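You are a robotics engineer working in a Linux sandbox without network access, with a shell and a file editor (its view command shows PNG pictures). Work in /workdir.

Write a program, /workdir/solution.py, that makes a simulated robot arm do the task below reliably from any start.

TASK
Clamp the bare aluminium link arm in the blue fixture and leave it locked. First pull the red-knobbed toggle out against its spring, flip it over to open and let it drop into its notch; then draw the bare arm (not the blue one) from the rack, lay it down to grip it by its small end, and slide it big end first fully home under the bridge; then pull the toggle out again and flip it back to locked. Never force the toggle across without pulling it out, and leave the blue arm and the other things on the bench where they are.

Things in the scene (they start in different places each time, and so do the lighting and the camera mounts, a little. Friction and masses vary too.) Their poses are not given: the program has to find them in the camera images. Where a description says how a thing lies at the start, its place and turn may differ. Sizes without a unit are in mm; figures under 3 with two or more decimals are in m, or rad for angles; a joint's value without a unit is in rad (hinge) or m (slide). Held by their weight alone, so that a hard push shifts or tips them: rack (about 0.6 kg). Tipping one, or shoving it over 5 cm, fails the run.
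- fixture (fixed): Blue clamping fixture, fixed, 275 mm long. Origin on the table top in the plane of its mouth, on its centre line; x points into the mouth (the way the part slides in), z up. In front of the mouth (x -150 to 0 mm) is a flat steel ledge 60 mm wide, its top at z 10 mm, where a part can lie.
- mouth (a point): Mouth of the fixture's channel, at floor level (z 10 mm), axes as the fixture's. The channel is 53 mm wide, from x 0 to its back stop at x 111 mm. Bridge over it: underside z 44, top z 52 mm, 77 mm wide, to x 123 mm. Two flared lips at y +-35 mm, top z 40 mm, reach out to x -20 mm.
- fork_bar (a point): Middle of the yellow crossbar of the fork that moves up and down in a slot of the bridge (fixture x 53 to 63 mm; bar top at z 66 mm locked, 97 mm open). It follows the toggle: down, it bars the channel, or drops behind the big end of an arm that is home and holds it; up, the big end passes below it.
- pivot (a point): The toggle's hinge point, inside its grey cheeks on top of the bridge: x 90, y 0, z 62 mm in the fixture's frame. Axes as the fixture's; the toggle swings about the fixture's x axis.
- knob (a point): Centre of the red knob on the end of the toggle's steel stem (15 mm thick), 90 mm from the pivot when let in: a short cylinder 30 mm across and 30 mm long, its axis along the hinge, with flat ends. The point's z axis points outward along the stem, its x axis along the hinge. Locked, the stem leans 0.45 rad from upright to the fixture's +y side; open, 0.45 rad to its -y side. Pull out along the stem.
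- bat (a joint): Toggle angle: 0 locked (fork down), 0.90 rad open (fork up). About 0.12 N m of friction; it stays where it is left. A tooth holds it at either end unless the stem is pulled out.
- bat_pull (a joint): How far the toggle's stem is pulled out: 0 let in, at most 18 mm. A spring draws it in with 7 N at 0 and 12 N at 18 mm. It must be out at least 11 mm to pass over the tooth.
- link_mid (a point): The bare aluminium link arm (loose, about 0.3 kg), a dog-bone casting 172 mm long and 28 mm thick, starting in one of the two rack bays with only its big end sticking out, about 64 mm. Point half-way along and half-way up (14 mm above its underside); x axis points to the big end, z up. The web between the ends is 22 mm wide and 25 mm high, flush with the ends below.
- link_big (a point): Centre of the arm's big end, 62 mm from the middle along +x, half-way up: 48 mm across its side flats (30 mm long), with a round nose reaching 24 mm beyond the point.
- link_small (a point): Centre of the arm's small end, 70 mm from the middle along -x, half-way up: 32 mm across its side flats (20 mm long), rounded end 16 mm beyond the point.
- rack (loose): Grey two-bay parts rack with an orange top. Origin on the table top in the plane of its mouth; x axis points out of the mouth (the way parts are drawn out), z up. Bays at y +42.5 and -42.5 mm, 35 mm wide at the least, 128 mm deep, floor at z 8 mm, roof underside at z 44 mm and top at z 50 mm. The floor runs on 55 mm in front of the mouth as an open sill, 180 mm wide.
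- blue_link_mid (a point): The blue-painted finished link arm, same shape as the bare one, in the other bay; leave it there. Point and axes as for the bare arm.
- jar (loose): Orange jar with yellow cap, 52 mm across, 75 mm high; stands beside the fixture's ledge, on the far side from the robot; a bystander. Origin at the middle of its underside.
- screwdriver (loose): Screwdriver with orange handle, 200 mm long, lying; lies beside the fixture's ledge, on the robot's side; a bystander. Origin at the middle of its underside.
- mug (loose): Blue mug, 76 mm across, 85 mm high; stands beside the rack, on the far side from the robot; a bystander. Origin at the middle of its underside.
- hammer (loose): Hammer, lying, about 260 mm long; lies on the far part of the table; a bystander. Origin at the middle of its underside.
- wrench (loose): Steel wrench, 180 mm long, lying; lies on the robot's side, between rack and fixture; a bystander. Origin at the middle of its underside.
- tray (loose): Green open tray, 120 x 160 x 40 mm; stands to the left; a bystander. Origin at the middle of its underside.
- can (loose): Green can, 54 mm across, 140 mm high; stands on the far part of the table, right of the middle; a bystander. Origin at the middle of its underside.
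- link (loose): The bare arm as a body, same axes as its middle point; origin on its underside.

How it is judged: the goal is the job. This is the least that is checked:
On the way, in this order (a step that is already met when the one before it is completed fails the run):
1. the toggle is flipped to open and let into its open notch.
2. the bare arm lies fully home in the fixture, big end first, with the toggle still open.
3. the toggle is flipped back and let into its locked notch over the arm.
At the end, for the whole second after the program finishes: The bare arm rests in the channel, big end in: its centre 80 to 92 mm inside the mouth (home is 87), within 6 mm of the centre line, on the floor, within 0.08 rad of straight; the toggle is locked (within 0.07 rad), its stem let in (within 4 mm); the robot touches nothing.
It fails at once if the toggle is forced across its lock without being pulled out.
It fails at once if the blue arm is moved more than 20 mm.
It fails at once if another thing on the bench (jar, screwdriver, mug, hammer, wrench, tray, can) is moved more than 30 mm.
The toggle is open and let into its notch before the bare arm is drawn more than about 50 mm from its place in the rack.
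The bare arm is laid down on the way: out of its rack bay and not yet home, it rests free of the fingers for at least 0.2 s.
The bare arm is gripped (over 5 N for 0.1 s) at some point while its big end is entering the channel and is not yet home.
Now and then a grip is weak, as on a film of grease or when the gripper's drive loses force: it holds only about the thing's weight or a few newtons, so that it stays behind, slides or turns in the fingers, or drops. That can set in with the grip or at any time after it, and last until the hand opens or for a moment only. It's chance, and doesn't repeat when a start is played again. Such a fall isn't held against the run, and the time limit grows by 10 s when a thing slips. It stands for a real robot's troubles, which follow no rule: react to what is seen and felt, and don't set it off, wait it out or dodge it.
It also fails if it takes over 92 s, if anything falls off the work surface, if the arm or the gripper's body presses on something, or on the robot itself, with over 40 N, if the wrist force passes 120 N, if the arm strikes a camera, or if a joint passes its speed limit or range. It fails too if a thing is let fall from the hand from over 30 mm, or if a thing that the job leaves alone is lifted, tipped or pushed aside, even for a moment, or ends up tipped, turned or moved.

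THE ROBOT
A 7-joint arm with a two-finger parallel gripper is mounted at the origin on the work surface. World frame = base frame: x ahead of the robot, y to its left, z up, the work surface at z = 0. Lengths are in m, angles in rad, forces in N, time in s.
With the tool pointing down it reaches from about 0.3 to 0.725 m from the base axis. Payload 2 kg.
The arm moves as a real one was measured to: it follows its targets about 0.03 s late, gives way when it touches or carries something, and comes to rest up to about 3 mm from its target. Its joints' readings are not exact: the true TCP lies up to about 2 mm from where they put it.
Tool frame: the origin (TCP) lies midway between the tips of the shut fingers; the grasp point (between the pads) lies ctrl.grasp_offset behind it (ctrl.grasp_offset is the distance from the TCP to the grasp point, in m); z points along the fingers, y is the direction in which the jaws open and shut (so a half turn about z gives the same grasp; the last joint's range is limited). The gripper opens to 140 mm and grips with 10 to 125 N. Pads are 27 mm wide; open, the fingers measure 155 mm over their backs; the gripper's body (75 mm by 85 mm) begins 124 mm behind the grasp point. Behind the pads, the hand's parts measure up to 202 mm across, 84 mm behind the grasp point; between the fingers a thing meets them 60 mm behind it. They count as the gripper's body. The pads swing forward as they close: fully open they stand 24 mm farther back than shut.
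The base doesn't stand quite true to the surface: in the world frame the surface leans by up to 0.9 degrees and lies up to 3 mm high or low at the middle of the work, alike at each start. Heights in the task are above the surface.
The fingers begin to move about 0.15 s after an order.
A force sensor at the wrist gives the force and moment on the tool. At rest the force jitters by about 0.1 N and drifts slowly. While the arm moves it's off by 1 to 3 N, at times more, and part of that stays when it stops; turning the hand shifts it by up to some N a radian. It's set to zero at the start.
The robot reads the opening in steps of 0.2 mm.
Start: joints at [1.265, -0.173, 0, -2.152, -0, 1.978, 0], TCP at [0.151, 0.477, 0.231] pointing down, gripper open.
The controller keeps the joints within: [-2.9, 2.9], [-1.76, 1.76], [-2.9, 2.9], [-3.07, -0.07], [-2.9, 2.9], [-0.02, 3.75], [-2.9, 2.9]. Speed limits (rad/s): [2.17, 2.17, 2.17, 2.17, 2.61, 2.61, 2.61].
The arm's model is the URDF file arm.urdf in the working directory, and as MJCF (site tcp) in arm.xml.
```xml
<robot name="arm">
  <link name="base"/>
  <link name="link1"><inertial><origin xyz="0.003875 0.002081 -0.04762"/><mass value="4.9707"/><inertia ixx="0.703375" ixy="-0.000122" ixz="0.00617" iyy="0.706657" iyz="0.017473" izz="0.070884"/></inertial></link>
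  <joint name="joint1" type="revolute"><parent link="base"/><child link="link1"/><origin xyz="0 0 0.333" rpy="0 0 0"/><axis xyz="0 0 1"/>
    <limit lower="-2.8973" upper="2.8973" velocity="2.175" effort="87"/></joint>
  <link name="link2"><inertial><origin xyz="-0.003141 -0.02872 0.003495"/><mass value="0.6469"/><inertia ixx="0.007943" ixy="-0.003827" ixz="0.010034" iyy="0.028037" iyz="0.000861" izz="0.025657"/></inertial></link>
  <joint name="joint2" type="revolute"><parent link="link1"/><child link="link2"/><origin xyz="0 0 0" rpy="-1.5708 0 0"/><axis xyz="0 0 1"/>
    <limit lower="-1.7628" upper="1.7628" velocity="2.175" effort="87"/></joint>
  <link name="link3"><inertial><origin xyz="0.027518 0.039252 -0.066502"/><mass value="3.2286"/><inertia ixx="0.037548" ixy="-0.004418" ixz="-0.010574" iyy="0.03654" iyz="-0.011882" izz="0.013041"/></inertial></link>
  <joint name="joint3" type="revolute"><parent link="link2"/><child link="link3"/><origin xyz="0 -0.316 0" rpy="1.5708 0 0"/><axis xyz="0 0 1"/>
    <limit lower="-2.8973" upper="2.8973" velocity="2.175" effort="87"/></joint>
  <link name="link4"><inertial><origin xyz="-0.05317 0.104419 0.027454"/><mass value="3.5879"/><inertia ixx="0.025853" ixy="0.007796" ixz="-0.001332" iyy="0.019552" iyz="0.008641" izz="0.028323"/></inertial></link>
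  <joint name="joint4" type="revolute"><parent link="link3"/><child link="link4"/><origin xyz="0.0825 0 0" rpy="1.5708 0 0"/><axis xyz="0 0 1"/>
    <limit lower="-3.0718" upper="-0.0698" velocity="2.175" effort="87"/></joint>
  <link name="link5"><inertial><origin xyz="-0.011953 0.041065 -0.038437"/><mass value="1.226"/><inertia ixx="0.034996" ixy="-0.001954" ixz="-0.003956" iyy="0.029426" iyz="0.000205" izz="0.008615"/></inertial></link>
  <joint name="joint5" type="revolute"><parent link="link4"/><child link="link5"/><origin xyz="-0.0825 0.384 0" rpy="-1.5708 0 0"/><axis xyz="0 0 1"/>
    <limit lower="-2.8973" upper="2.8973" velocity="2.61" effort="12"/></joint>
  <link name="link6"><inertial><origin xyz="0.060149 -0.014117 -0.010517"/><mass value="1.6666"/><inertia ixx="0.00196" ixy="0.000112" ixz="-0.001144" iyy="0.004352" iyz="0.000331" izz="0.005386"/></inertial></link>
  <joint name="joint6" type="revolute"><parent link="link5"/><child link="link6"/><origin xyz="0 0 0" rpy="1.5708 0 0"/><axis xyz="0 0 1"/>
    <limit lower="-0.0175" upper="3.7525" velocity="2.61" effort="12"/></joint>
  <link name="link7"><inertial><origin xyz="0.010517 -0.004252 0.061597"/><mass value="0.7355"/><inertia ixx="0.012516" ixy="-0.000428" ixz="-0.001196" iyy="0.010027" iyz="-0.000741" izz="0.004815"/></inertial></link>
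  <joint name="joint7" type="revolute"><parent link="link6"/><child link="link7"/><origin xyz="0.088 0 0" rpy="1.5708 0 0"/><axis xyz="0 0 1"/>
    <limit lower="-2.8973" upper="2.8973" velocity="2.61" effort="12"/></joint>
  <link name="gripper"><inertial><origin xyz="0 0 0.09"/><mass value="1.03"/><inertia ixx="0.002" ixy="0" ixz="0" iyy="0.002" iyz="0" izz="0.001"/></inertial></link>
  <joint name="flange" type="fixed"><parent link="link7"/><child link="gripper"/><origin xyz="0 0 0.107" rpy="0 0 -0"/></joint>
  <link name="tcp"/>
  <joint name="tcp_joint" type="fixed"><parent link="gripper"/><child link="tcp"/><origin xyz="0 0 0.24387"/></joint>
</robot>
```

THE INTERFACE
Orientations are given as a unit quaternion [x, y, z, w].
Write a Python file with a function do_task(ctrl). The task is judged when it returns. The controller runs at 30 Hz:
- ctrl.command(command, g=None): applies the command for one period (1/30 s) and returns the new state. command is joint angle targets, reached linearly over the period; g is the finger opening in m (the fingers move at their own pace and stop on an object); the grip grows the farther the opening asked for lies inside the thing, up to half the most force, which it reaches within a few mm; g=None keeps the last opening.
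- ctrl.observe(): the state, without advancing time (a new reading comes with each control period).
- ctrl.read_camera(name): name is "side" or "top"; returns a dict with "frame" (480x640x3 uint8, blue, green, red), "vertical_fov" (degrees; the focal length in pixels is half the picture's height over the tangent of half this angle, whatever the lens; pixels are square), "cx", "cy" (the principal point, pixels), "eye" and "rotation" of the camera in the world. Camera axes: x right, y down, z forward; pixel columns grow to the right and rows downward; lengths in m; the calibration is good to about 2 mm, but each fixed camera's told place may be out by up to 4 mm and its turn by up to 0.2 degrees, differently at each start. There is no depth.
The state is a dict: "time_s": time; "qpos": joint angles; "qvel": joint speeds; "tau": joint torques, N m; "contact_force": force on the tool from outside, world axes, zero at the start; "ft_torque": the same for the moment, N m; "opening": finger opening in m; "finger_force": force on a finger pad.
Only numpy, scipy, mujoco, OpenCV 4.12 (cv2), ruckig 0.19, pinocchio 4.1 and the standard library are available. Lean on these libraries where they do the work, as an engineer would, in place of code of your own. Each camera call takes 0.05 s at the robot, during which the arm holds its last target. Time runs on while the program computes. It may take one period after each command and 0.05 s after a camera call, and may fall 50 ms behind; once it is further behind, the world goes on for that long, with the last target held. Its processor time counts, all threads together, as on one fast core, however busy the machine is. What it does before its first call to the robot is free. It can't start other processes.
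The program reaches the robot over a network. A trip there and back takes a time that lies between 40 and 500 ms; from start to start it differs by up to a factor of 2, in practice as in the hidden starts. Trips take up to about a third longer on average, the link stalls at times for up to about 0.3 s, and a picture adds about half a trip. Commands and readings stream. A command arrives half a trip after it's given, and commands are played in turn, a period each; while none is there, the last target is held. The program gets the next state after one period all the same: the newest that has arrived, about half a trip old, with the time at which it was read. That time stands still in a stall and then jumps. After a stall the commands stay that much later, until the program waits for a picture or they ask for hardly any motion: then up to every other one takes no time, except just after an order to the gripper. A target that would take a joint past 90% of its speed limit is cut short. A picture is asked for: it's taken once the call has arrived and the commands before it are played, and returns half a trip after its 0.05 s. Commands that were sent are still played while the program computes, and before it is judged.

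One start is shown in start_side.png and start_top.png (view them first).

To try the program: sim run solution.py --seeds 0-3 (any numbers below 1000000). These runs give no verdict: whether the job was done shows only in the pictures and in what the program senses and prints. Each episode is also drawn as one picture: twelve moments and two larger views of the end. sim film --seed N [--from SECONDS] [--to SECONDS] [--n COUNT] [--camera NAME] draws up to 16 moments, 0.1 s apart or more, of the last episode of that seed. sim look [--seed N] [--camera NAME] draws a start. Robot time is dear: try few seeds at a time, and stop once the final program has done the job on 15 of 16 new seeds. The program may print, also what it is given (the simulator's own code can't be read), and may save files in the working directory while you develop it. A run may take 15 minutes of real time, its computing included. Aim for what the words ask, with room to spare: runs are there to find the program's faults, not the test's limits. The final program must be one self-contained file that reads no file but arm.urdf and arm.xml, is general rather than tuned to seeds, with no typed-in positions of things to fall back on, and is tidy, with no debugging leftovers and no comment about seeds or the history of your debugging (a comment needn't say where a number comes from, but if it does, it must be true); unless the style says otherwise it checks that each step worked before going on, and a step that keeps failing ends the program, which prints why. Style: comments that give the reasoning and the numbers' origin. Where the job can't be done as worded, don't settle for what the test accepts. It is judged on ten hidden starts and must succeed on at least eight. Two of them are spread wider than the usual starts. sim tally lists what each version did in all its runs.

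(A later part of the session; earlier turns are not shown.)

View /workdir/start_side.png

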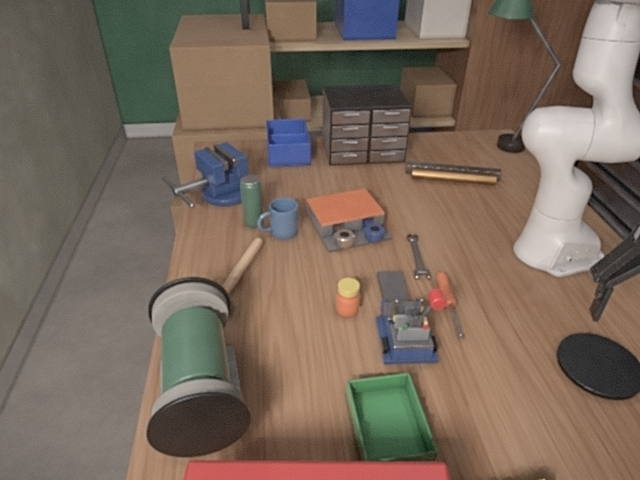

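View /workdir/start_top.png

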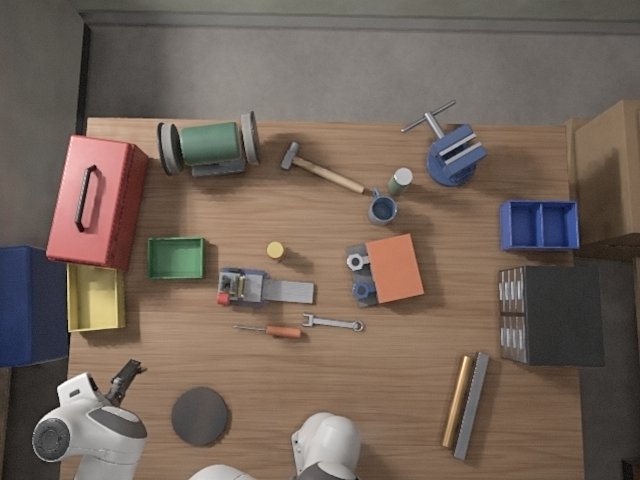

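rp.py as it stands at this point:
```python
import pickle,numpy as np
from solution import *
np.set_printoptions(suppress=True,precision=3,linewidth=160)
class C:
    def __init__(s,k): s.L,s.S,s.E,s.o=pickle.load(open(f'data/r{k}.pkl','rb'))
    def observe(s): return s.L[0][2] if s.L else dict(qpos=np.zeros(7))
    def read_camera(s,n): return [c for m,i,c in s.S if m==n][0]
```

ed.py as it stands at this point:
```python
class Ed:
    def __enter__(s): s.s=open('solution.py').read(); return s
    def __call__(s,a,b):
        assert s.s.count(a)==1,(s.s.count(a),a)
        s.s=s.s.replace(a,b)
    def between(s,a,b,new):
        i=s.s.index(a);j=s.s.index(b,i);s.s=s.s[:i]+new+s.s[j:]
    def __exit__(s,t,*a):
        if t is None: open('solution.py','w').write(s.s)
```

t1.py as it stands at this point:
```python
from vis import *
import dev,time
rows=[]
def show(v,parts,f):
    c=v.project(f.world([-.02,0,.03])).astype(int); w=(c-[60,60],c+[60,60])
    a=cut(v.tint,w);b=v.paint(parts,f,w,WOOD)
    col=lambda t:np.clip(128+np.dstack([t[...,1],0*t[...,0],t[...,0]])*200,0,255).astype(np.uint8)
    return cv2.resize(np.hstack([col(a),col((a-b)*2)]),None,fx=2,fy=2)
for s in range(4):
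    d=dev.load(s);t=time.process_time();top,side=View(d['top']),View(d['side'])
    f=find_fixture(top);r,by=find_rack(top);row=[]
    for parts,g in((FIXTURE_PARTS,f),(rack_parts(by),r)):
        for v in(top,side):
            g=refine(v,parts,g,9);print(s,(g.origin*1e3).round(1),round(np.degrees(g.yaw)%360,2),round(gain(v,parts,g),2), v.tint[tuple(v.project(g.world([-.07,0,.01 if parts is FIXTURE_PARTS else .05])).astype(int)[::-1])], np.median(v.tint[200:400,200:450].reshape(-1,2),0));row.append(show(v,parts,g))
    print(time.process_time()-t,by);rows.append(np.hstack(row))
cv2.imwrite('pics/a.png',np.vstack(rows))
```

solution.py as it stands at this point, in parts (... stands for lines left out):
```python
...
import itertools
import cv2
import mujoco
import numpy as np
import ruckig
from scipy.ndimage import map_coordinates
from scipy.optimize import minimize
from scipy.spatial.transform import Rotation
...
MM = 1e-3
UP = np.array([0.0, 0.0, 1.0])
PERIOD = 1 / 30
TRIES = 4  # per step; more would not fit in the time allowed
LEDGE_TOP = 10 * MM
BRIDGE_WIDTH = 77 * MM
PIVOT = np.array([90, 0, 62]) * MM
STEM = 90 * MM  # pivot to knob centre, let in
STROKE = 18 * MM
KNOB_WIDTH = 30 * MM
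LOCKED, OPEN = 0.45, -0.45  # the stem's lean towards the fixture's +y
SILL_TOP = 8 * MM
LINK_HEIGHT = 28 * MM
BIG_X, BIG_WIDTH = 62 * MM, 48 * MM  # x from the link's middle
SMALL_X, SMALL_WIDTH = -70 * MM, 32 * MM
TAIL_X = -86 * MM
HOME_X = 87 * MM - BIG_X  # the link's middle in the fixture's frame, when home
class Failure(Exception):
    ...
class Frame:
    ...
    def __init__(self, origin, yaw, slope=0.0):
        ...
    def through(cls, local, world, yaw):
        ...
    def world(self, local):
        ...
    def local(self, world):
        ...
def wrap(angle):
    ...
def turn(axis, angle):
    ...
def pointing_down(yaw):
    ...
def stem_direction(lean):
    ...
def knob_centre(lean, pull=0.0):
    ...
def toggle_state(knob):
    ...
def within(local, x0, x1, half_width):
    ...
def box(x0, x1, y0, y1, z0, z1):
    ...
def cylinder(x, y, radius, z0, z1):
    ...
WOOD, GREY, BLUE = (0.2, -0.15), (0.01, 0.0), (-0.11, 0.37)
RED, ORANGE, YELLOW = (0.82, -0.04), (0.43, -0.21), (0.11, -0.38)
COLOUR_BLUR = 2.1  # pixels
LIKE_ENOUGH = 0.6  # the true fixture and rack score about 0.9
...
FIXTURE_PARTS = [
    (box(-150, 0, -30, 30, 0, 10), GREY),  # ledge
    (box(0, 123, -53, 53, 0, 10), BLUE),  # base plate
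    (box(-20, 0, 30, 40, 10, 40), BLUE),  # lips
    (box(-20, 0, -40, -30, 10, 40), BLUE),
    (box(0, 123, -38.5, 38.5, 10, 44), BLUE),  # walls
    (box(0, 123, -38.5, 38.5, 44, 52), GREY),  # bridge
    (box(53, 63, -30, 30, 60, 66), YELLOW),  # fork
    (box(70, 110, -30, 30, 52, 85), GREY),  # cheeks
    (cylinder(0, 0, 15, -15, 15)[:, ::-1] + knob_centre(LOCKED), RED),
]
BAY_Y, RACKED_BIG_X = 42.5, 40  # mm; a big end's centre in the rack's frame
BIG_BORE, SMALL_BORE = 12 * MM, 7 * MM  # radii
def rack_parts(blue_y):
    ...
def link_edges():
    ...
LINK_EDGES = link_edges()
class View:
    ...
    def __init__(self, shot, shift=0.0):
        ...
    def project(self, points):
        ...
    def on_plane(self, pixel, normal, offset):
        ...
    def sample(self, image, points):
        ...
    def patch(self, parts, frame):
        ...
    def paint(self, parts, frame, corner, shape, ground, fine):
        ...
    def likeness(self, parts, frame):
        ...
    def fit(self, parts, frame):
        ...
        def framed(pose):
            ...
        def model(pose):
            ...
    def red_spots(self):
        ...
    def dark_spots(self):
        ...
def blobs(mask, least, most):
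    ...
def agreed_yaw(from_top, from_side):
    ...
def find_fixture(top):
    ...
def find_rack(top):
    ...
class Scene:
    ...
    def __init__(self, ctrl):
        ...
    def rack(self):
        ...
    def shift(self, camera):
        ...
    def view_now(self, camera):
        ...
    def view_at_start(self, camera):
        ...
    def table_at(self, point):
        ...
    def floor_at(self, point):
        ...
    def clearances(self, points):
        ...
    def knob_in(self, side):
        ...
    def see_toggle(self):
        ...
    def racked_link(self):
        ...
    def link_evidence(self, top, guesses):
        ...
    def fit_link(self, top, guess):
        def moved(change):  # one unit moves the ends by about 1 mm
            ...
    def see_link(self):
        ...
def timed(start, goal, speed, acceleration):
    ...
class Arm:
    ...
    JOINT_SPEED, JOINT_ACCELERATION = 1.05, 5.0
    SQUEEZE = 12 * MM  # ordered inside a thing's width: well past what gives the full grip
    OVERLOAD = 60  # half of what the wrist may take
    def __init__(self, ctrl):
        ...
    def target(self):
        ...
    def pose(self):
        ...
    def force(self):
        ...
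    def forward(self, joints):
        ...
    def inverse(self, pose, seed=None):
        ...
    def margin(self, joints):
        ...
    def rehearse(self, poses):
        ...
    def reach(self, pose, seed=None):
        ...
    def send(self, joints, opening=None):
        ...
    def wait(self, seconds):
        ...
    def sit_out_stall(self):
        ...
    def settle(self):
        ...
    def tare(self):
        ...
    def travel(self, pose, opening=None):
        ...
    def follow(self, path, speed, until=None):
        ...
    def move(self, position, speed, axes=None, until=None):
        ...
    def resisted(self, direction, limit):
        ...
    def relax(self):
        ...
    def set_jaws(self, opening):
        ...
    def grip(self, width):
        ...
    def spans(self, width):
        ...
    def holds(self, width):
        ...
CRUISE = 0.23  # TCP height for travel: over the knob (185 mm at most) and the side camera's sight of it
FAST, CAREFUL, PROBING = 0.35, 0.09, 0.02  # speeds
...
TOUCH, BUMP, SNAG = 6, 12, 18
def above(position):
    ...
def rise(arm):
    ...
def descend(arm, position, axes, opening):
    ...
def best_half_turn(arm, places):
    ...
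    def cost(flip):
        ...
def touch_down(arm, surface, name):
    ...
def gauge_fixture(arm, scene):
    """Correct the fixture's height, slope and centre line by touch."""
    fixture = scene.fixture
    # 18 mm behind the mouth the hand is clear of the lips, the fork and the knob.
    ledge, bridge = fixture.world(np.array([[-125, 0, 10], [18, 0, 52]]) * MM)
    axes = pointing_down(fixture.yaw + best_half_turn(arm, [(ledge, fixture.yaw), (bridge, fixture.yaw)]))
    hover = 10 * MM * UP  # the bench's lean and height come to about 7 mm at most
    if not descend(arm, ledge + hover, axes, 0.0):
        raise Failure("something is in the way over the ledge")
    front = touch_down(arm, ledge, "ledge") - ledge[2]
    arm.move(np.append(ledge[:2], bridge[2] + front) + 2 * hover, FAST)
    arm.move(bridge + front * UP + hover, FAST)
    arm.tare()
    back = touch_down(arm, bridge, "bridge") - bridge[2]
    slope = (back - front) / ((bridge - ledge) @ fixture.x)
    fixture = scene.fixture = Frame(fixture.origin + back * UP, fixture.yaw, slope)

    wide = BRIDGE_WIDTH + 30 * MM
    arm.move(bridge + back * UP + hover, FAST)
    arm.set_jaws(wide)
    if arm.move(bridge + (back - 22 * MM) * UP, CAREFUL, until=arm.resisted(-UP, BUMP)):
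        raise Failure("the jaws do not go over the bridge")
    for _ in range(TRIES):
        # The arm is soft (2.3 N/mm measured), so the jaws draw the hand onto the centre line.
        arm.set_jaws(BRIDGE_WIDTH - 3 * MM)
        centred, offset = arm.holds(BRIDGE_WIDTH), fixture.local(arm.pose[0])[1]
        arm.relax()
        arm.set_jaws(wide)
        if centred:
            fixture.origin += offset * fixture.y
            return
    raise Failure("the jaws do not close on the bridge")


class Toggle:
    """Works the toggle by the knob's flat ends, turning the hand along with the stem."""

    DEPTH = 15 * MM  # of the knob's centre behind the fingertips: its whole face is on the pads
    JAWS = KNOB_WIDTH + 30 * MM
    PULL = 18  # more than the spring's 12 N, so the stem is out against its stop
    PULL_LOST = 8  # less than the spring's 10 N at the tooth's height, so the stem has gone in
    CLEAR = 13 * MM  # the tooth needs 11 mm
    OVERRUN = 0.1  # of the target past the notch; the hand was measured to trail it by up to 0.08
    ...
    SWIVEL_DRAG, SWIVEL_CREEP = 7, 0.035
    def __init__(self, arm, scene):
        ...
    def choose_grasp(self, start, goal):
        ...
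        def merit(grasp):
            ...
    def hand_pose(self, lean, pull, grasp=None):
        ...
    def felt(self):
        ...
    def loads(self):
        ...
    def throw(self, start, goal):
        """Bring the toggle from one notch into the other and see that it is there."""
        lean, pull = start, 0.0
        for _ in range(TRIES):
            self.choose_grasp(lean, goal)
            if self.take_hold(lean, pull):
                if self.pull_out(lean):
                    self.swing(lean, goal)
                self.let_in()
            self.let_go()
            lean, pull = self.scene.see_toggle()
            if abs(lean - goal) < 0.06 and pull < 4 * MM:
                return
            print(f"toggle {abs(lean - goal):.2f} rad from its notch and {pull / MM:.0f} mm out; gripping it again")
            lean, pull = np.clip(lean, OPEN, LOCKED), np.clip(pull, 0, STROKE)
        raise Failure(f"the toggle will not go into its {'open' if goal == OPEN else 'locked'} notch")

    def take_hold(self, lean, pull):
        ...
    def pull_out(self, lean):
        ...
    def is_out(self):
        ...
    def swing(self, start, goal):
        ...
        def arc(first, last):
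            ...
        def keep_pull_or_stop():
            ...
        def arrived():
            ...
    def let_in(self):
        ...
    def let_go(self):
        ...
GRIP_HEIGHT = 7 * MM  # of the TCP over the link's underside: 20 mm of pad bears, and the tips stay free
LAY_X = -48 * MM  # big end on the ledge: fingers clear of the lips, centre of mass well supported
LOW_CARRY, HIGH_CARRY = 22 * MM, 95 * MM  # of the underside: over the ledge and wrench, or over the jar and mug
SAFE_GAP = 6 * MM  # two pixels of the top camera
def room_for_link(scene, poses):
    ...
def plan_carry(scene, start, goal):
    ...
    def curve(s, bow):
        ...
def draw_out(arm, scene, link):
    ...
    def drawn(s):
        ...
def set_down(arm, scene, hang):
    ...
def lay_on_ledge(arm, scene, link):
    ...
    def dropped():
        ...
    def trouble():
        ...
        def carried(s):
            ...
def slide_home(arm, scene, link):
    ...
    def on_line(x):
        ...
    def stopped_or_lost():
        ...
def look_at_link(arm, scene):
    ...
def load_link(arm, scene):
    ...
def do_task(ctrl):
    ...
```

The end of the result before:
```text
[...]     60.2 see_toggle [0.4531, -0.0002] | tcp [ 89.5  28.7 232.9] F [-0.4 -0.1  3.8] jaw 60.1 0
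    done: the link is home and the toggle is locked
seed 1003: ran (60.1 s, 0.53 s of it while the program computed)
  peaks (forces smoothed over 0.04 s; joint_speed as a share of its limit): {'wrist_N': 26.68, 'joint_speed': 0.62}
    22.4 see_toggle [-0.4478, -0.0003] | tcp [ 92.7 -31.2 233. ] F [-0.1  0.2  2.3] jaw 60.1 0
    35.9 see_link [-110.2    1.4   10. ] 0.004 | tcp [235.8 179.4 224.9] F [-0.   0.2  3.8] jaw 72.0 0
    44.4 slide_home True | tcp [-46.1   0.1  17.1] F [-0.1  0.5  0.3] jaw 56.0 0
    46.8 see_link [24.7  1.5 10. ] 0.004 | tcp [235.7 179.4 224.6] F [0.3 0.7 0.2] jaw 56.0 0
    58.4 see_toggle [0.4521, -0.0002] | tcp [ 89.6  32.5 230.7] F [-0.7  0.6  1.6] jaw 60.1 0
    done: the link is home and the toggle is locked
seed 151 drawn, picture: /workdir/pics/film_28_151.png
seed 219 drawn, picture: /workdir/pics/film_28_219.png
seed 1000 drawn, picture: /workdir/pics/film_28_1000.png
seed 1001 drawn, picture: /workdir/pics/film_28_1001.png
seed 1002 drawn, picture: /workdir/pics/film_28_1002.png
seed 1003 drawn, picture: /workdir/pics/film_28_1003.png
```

```bash
cd /workdir; OMP_NUM_THREADS=1 python3 - <<'E'
from rp import *
import glob
for f in sorted(glob.glob('data/r*.pkl')):
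    c=C(f[6:12]);sc=Scene(c);sc.fixture=Frame(c.o,sc.fixture.yaw,.012);a=Arm(c);T=Toggle(a,sc);o=[]
    for k,(n,i) in enumerate(c.E):
        if n=='grip': z=c.L[i-1][2]['contact_force']
        if n=='swing':
            a.force_zero=z;v=[]
            for _,_,s in c.L[i:c.E[k+1][1]]: a.state=s;v.append([*T.loads(),T.felt()[1]*1e3])
            v=np.array(v);o.append('pull %.0f..%.0f ac %.0f r %.0f..%.0f'%(v[:,0].min(),v[:,0].max(),abs(v[:len(v)*2//3,1]).max(),v[:,2].min(),v[:,2].max()))
    S=[s for n,i,s in c.S if n=='side']
    print(f[6:12],[tuple(float(round(x,3)) for x in toggle_state(sc.knob_in(View(s,sc.shift('side'))))) for s in (S[0],S[-3],S[-1])],*o,sep=' | ')
E
```

```text
016000 | [(0.447, -0.001), (-0.448, -0.004), (0.484, -0.002)] | pull 11..22 ac 3 r 18..20 | pull 16..26 ac 3 r 17..19
058224 | [(0.458, -0.001), (-0.455, -0.002), (0.458, -0.001)] | pull 10..21 ac 5 r 18..20 | pull 17..26 ac 5 r 17..19
199971 | [(0.471, -0.002), (-0.461, -0.004), (0.472, -0.002)] | pull 11..20 ac 6 r 18..20 | pull 16..24 ac 5 r 17..19
217034 | [(0.465, -0.001), (-0.469, -0.003), (0.468, -0.001)] | pull 12..23 ac 2 r 19..20 | pull 18..24 ac 3 r 17..19
247543 | [(0.459, -0.002), (-0.432, -0.003), (0.459, -0.002)] | pull 12..21 ac 11 r 18..20 | pull 13..16 ac 5 r 18..18 | pull 15..22 ac 10 r 18..20
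320615 | [(0.464, -0.002), (-0.469, -0.002), (0.463, -0.002)] | pull 11..21 ac 6 r 18..19 | pull 16..24 ac 10 r 18..19
385095 | [(0.478, -0.002), (-0.464, -0.003), (0.477, -0.002)] | pull 11..25 ac 5 r 18..21 | pull 17..24 ac 4 r 17..19
490133 | [(0.454, -0.001), (-0.453, -0.003), (0.455, -0.001)] | pull -4..23 ac 6 r 18..30 | pull 11..22 ac 7 r 18..19 | pull 16..26 ac 5 r 16..18
509576 | [(0.458, -0.001), (-0.466, -0.001), (0.46, -0.001)] | pull 11..24 ac 5 r 18..21 | pull 18..27 ac 5 r 17..19
520133 | [(0.462, -0.001), (-0.44, -0.003), (0.46, -0.001)] | pull 11..22 ac 4 r 18..20 | pull 17..24 ac 3 r 17..18
572486 | [(0.45, -0.002), (-0.475, -0.001), (0.447, -0.002)] | pull 12..24 ac 4 r 18..20 | pull 17..23 ac 5 r 17..19
612453 | [(0.462, -0.001), (-0.442, -0.002), (0.457, -0.001)] | pull 11..23 ac 10 r 17..21 | pull 16..27 ac 10 r 17..18
683605 | [(0.454, -0.001), (-0.47, -0.002), (0.453, -0.001)] | pull 12..25 ac 5 r 18..20 | pull 17..24 ac 4 r 17..19
690894 | [(0.462, -0.003), (-0.463, -0.003), (0.465, -0.003)] | pull 12..21 ac 3 r 18..20 | pull 17..21 ac 7 r 18..19
787207 | [(0.445, 0.001), (-0.464, 0.0), (0.446, 0.0)] | pull 11..23 ac 6 r 18..20 | pull 18..28 ac 7 r 17..19
844416 | [(0.471, -0.001), (-0.422, -0.003), (0.469, -0.001)] | pull 11..23 ac 12 r 18..21 | pull 18..29 ac 5 r 17..19
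```

```bash
cd /workdir; python3 - <<'E'
from ed import Ed
with Ed() as r:
    r('''            lean, pull = np.clip(lean, OPEN, LOCKED), np.clip(pull, 0, STROKE)
''','')
    r('''            lean, pull = self.scene.see_toggle()
''','''            lean, pull = np.clip(self.scene.see_toggle(), (OPEN, 0), (LOCKED, STROKE))  # its end stops
''')
    r("# of the knob's centre behind the fingertips: its whole face is on the pads","# of the knob's centre behind the fingertips: the pads reach right across it")
E
sim run solution.py --seeds 2000-2007 | tee f1.txt
cat > ends.py <<'E'
import subprocess,sys,cv2,numpy as np,re
T=[]
for s,f in re.findall(r'seed (\d+) drawn, picture: (\S+)',open(sys.argv[1]).read()):
    im=cv2.imread(f);e=cv2.resize(im[675:,:600],(640,480),interpolation=cv2.INTER_CUBIC);sd=cv2.resize(im[675:,600:],(640,480),interpolation=cv2.INTER_CUBIC)
    b=cv2.imread(subprocess.check_output(['sim','look','--seed',s,'--camera','top'],text=True).split()[-1])
    t=cv2.resize(np.hstack([b[160:360,190:510],e[160:360,190:510],sd[170:370,280:480]]),None,fx=1.2,fy=1.2);cv2.putText(t,s,(5,20),0,.7,(255,255,255),2);T.append(t)
cv2.imwrite('pics/a.png',np.vstack([np.hstack(T[i:i+2]) for i in range(0,len(T)-1,2)]))
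E
python3 ends.py f1.txt
```

View /workdir/pics/a.png

```text
seed 2000: ran (62.9 s, 0.57 s of it while the program computed)
  peaks (forces smoothed over 0.04 s; joint_speed as a share of its limit): {'wrist_N': 27.31, 'joint_speed': 0.59}
  printed:
    done: the link is home and the toggle is locked
seed 2001: ran (61.47 s, 0.47 s of it while the program computed)
  peaks (forces smoothed over 0.04 s; joint_speed as a share of its limit): {'wrist_N': 27.73, 'joint_speed': 0.58}
  printed:
    done: the link is home and the toggle is locked
seed 2002: ran (61.43 s, 0.57 s of it while the program computed)
  peaks (forces smoothed over 0.04 s; joint_speed as a share of its limit): {'wrist_N': 27.43, 'joint_speed': 0.59}
  printed:
    done: the link is home and the toggle is locked
seed 2003: ran (61.93 s, 0.53 s of it while the program computed)
  peaks (forces smoothed over 0.04 s; joint_speed as a share of its limit): {'wrist_N': 31.17, 'joint_speed': 0.62}
  printed:
    done: the link is home and the toggle is locked
seed 2004: ran (59.62 s, 0.46 s of it while the program computed)
  peaks (forces smoothed over 0.04 s; joint_speed as a share of its limit): {'wrist_N': 23.67, 'joint_speed': 0.55}
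  printed:
    done: the link is home and the toggle is locked
seed 2005: ran (64.01 s, 0.51 s of it while the program computed)
  peaks (forces smoothed over 0.04 s; joint_speed as a share of its limit): {'wrist_N': 27.28, 'joint_speed': 0.59}
  printed:
    done: the link is home and the toggle is locked
seed 2006: ran (63.07 s, 0.55 s of it while the program computed)
  peaks (forces smoothed over 0.04 s; joint_speed as a share of its limit): {'wrist_N': 30.57, 'joint_speed': 0.57}
  printed:
    done: the link is home and the toggle is locked
seed 2007: ran (67.13 s, 0.51 s of it while the program computed)
  peaks (forces smoothed over 0.04 s; joint_speed as a share of its limit): {'wrist_N': 25.78, 'joint_speed': 0.61}
  printed:
    done: the link is home and the toggle is locked
seed 2000 drawn, picture: /workdir/pics/film_36_2000.png
seed 2001 drawn, picture: /workdir/pics/film_36_2001.png
seed 2002 drawn, picture: /workdir/pics/film_36_2002.png
seed 2003 drawn, picture: /workdir/pics/film_36_2003.png
seed 2004 drawn, picture: /workdir/pics/film_36_2004.png
seed 2005 drawn, picture: /workdir/pics/film_36_2005.png
seed 2006 drawn, picture: /workdir/pics/film_36_2006.png
seed 2007 drawn, picture: /workdir/pics/film_36_2007.png
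8 run
```

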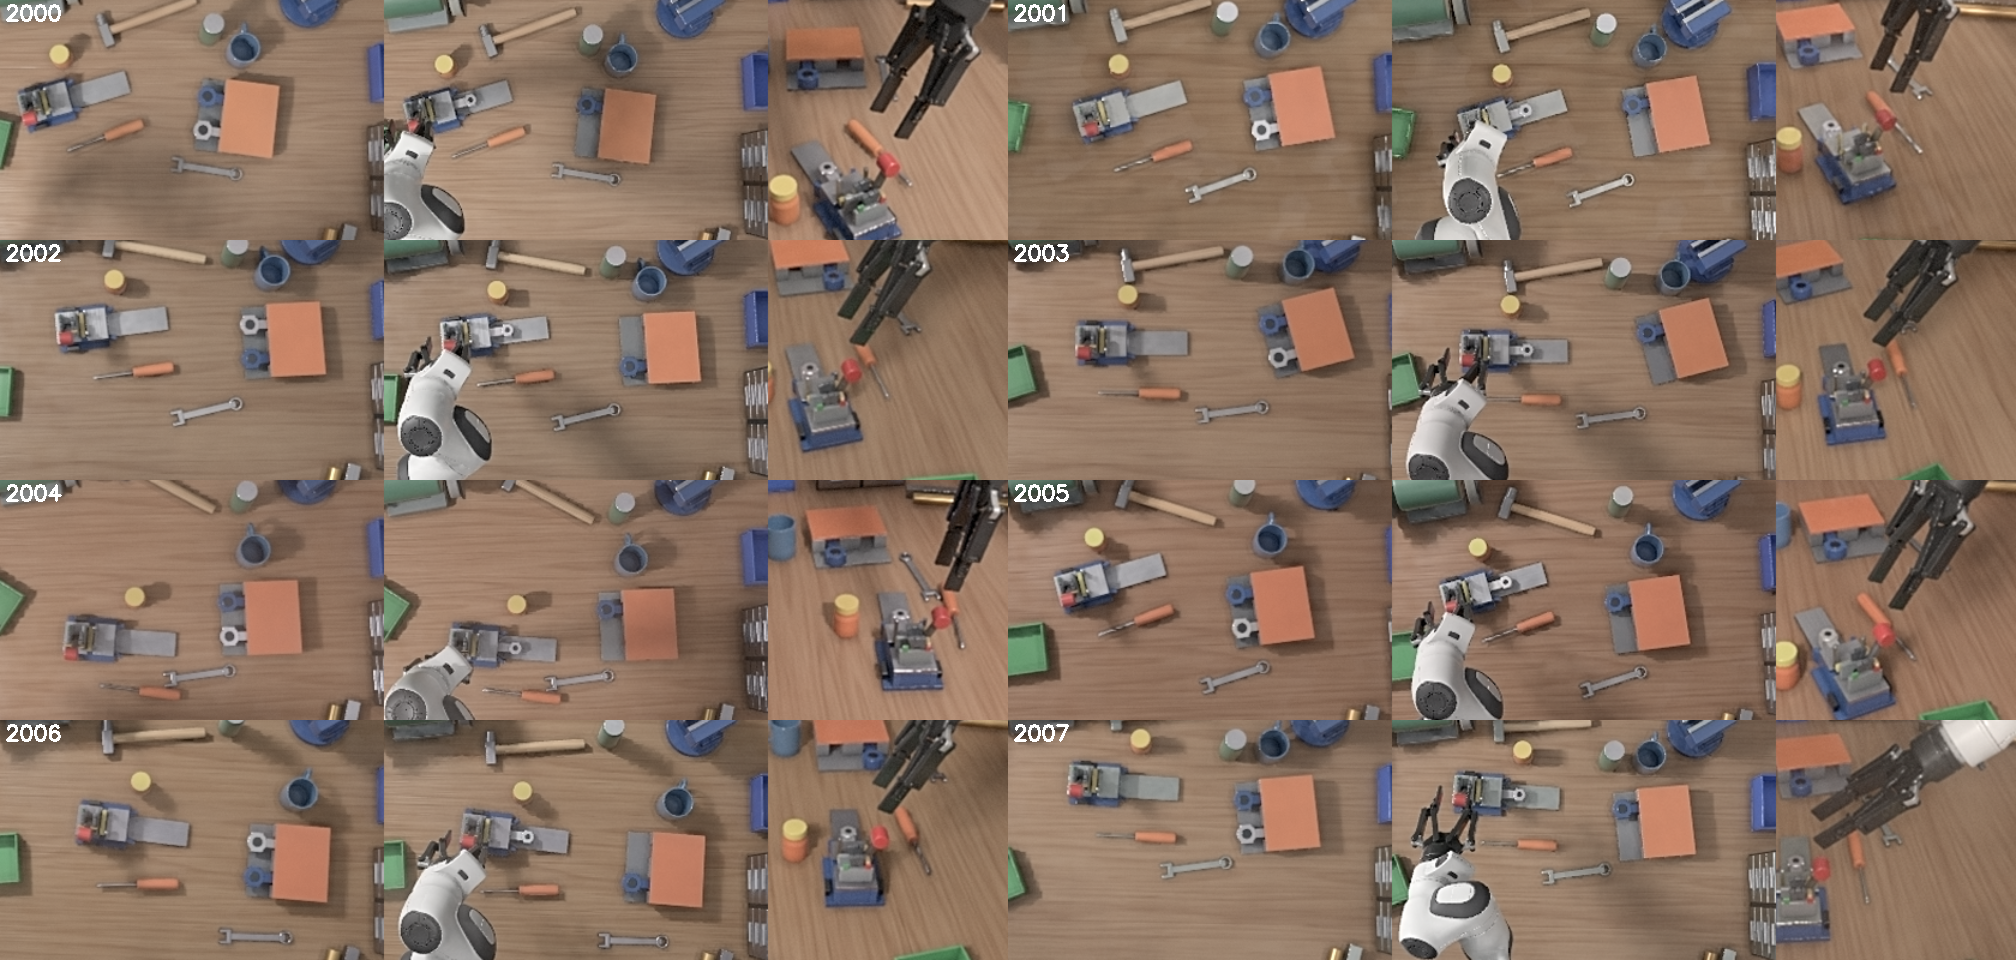

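```bash
cd /workdir; sim run solution.py --seeds 2008-2015 | tee f2.txt | grep -v drawn; python3 ends.py f2.txt; sim tally | tail -30; sim tally solution.py | tail -5
```

View /workdir/pics/a.png

```text
seed 2008: ran (62.41 s, 0.55 s of it while the program computed)
  peaks (forces smoothed over 0.04 s; joint_speed as a share of its limit): {'wrist_N': 22.29, 'joint_speed': 0.58}
  printed:
    done: the link is home and the toggle is locked
seed 2009: ran (61.98 s, 0.51 s of it while the program computed)
  peaks (forces smoothed over 0.04 s; joint_speed as a share of its limit): {'wrist_N': 27.27, 'joint_speed': 0.57}
  printed:
    done: the link is home and the toggle is locked
seed 2010: ran (61.16 s, 0.53 s of it while the program computed)
  peaks (forces smoothed over 0.04 s; joint_speed as a share of its limit): {'wrist_N': 26.57, 'joint_speed': 0.66}
  printed:
    done: the link is home and the toggle is locked
seed 2011: ran (61.59 s, 0.47 s of it while the program computed)
  peaks (forces smoothed over 0.04 s; joint_speed as a share of its limit): {'wrist_N': 30.3, 'joint_speed': 0.57}
  printed:
    done: the link is home and the toggle is locked
seed 2012: ran (60.38 s, 0.53 s of it while the program computed)
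  peaks (forces smoothed over 0.04 s; joint_speed as a share of its limit): {'wrist_N': 26.73, 'joint_speed': 0.55}
  printed:
    done: the link is home and the toggle is locked
seed 2013: ran (61.59 s, 0.42 s of it while the program computed)
  peaks (forces smoothed over 0.04 s; joint_speed as a share of its limit): {'wrist_N': 26.41, 'joint_speed': 0.56}
  printed:
    done: the link is home and the toggle is locked
seed 2014: ran (64.33 s, 0.55 s of it while the program computed)
  peaks (forces smoothed over 0.04 s; joint_speed as a share of its limit): {'wrist_N': 26.59, 'joint_speed': 0.58}
  printed:
    done: the link is home and the toggle is locked
seed 2015: ran (65.48 s, 0.53 s of it while the program computed)
  peaks (forces smoothed over 0.04 s; joint_speed as a share of its limit): {'wrist_N': 25.62, 'joint_speed': 0.59}
  printed:
    done: the link is home and the toggle is locked
8 run
version 1, probe.py: 4 runs, on seeds 0-3; peak wrist force 0 N, highest fall 0 mm, largest shift of a thing to be left alone 0 mm
version 2, p2f.py: 1 runs, on seeds 1; peak wrist force 18 N, highest fall 0 mm, largest shift of a thing to be left alone 0 mm
version 3, dbg.py: 2 runs, on seeds 0-1; peak wrist force 28 N, highest fall 0 mm, largest shift of a thing to be left alone 0 mm
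version 4, dbg.py: 1 runs, on seeds 2; peak wrist force 23 N, highest fall 0 mm, largest shift of a thing to be left alone 0 mm
version 5, dbg.py: 4 runs, on seeds 0,3-5; peak wrist force 29 N, highest fall 0 mm, largest shift of a thing to be left alone 0 mm
version 6, dbg.py: 6 runs, on seeds 4-5,103,106,126,135; peak wrist force 30 N, highest fall 0 mm, largest shift of a thing to be left alone 0 mm
version 7, dbg_inj.py: 4 runs, on seeds 1,5,103,106; peak wrist force 29 N, highest fall 58 mm, largest shift of a thing to be left alone 0 mm
version 8, dbg.py: 6 runs, on seeds 151,219,1000-1003; peak wrist force 30 N, highest fall 0 mm, largest shift of a thing to be left alone 0 mm
version 9, solution.py as it stands: 16 runs, on seeds 2000-2015; peak wrist force 31 N, highest fall 0 mm, largest shift of a thing to be left alone 0 mm
version 5, dbg.py: 4 runs, on seeds 0,3-5; peak wrist force 29 N, highest fall 0 mm, largest shift of a thing to be left alone 0 mm
version 6, dbg.py: 6 runs, on seeds 4-5,103,106,126,135; peak wrist force 30 N, highest fall 0 mm, largest shift of a thing to be left alone 0 mm
version 7, dbg_inj.py: 4 runs, on seeds 1,5,103,106; peak wrist force 29 N, highest fall 58 mm, largest shift of a thing to be left alone 0 mm
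version 8, dbg.py: 6 runs, on seeds 151,219,1000-1003; peak wrist force 30 N, highest fall 0 mm, largest shift of a thing to be left alone 0 mm
version 9, solution.py as it stands: 16 runs, on seeds 2000-2015; peak wrist force 31 N, highest fall 0 mm, largest shift of a thing to be left alone 0 mm
```

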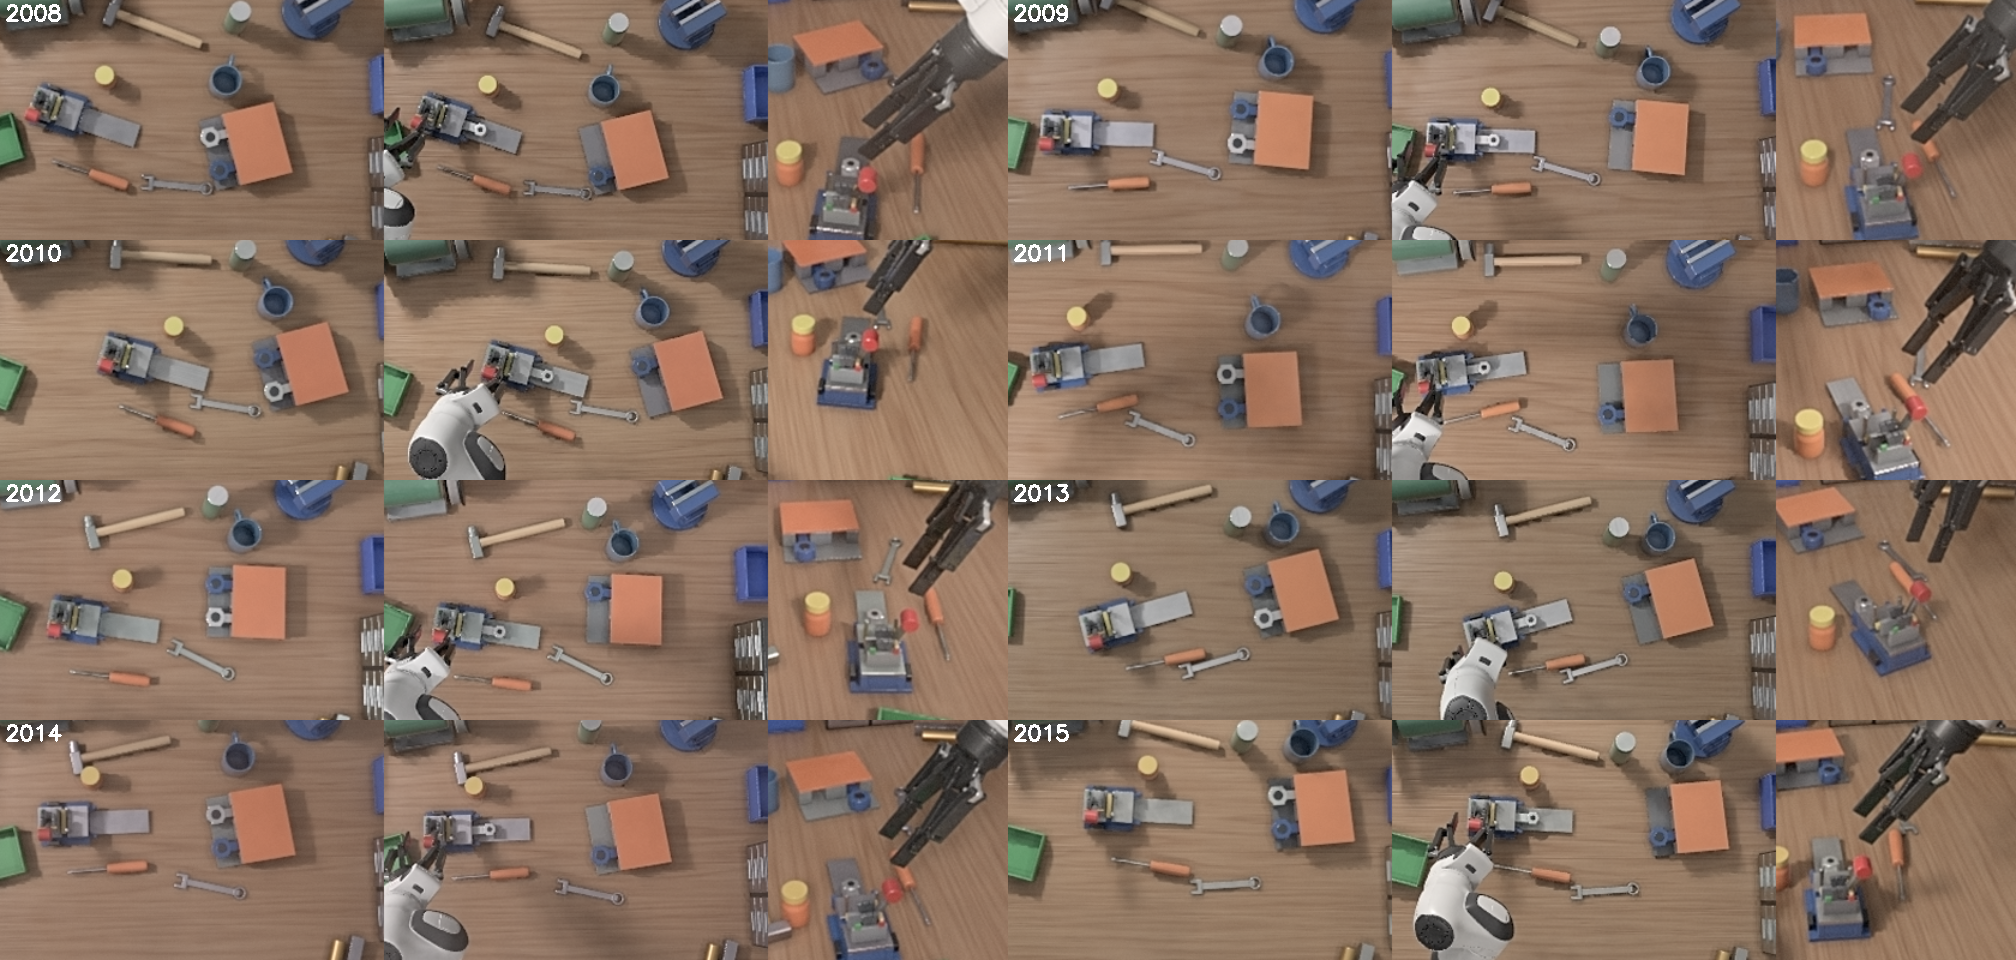

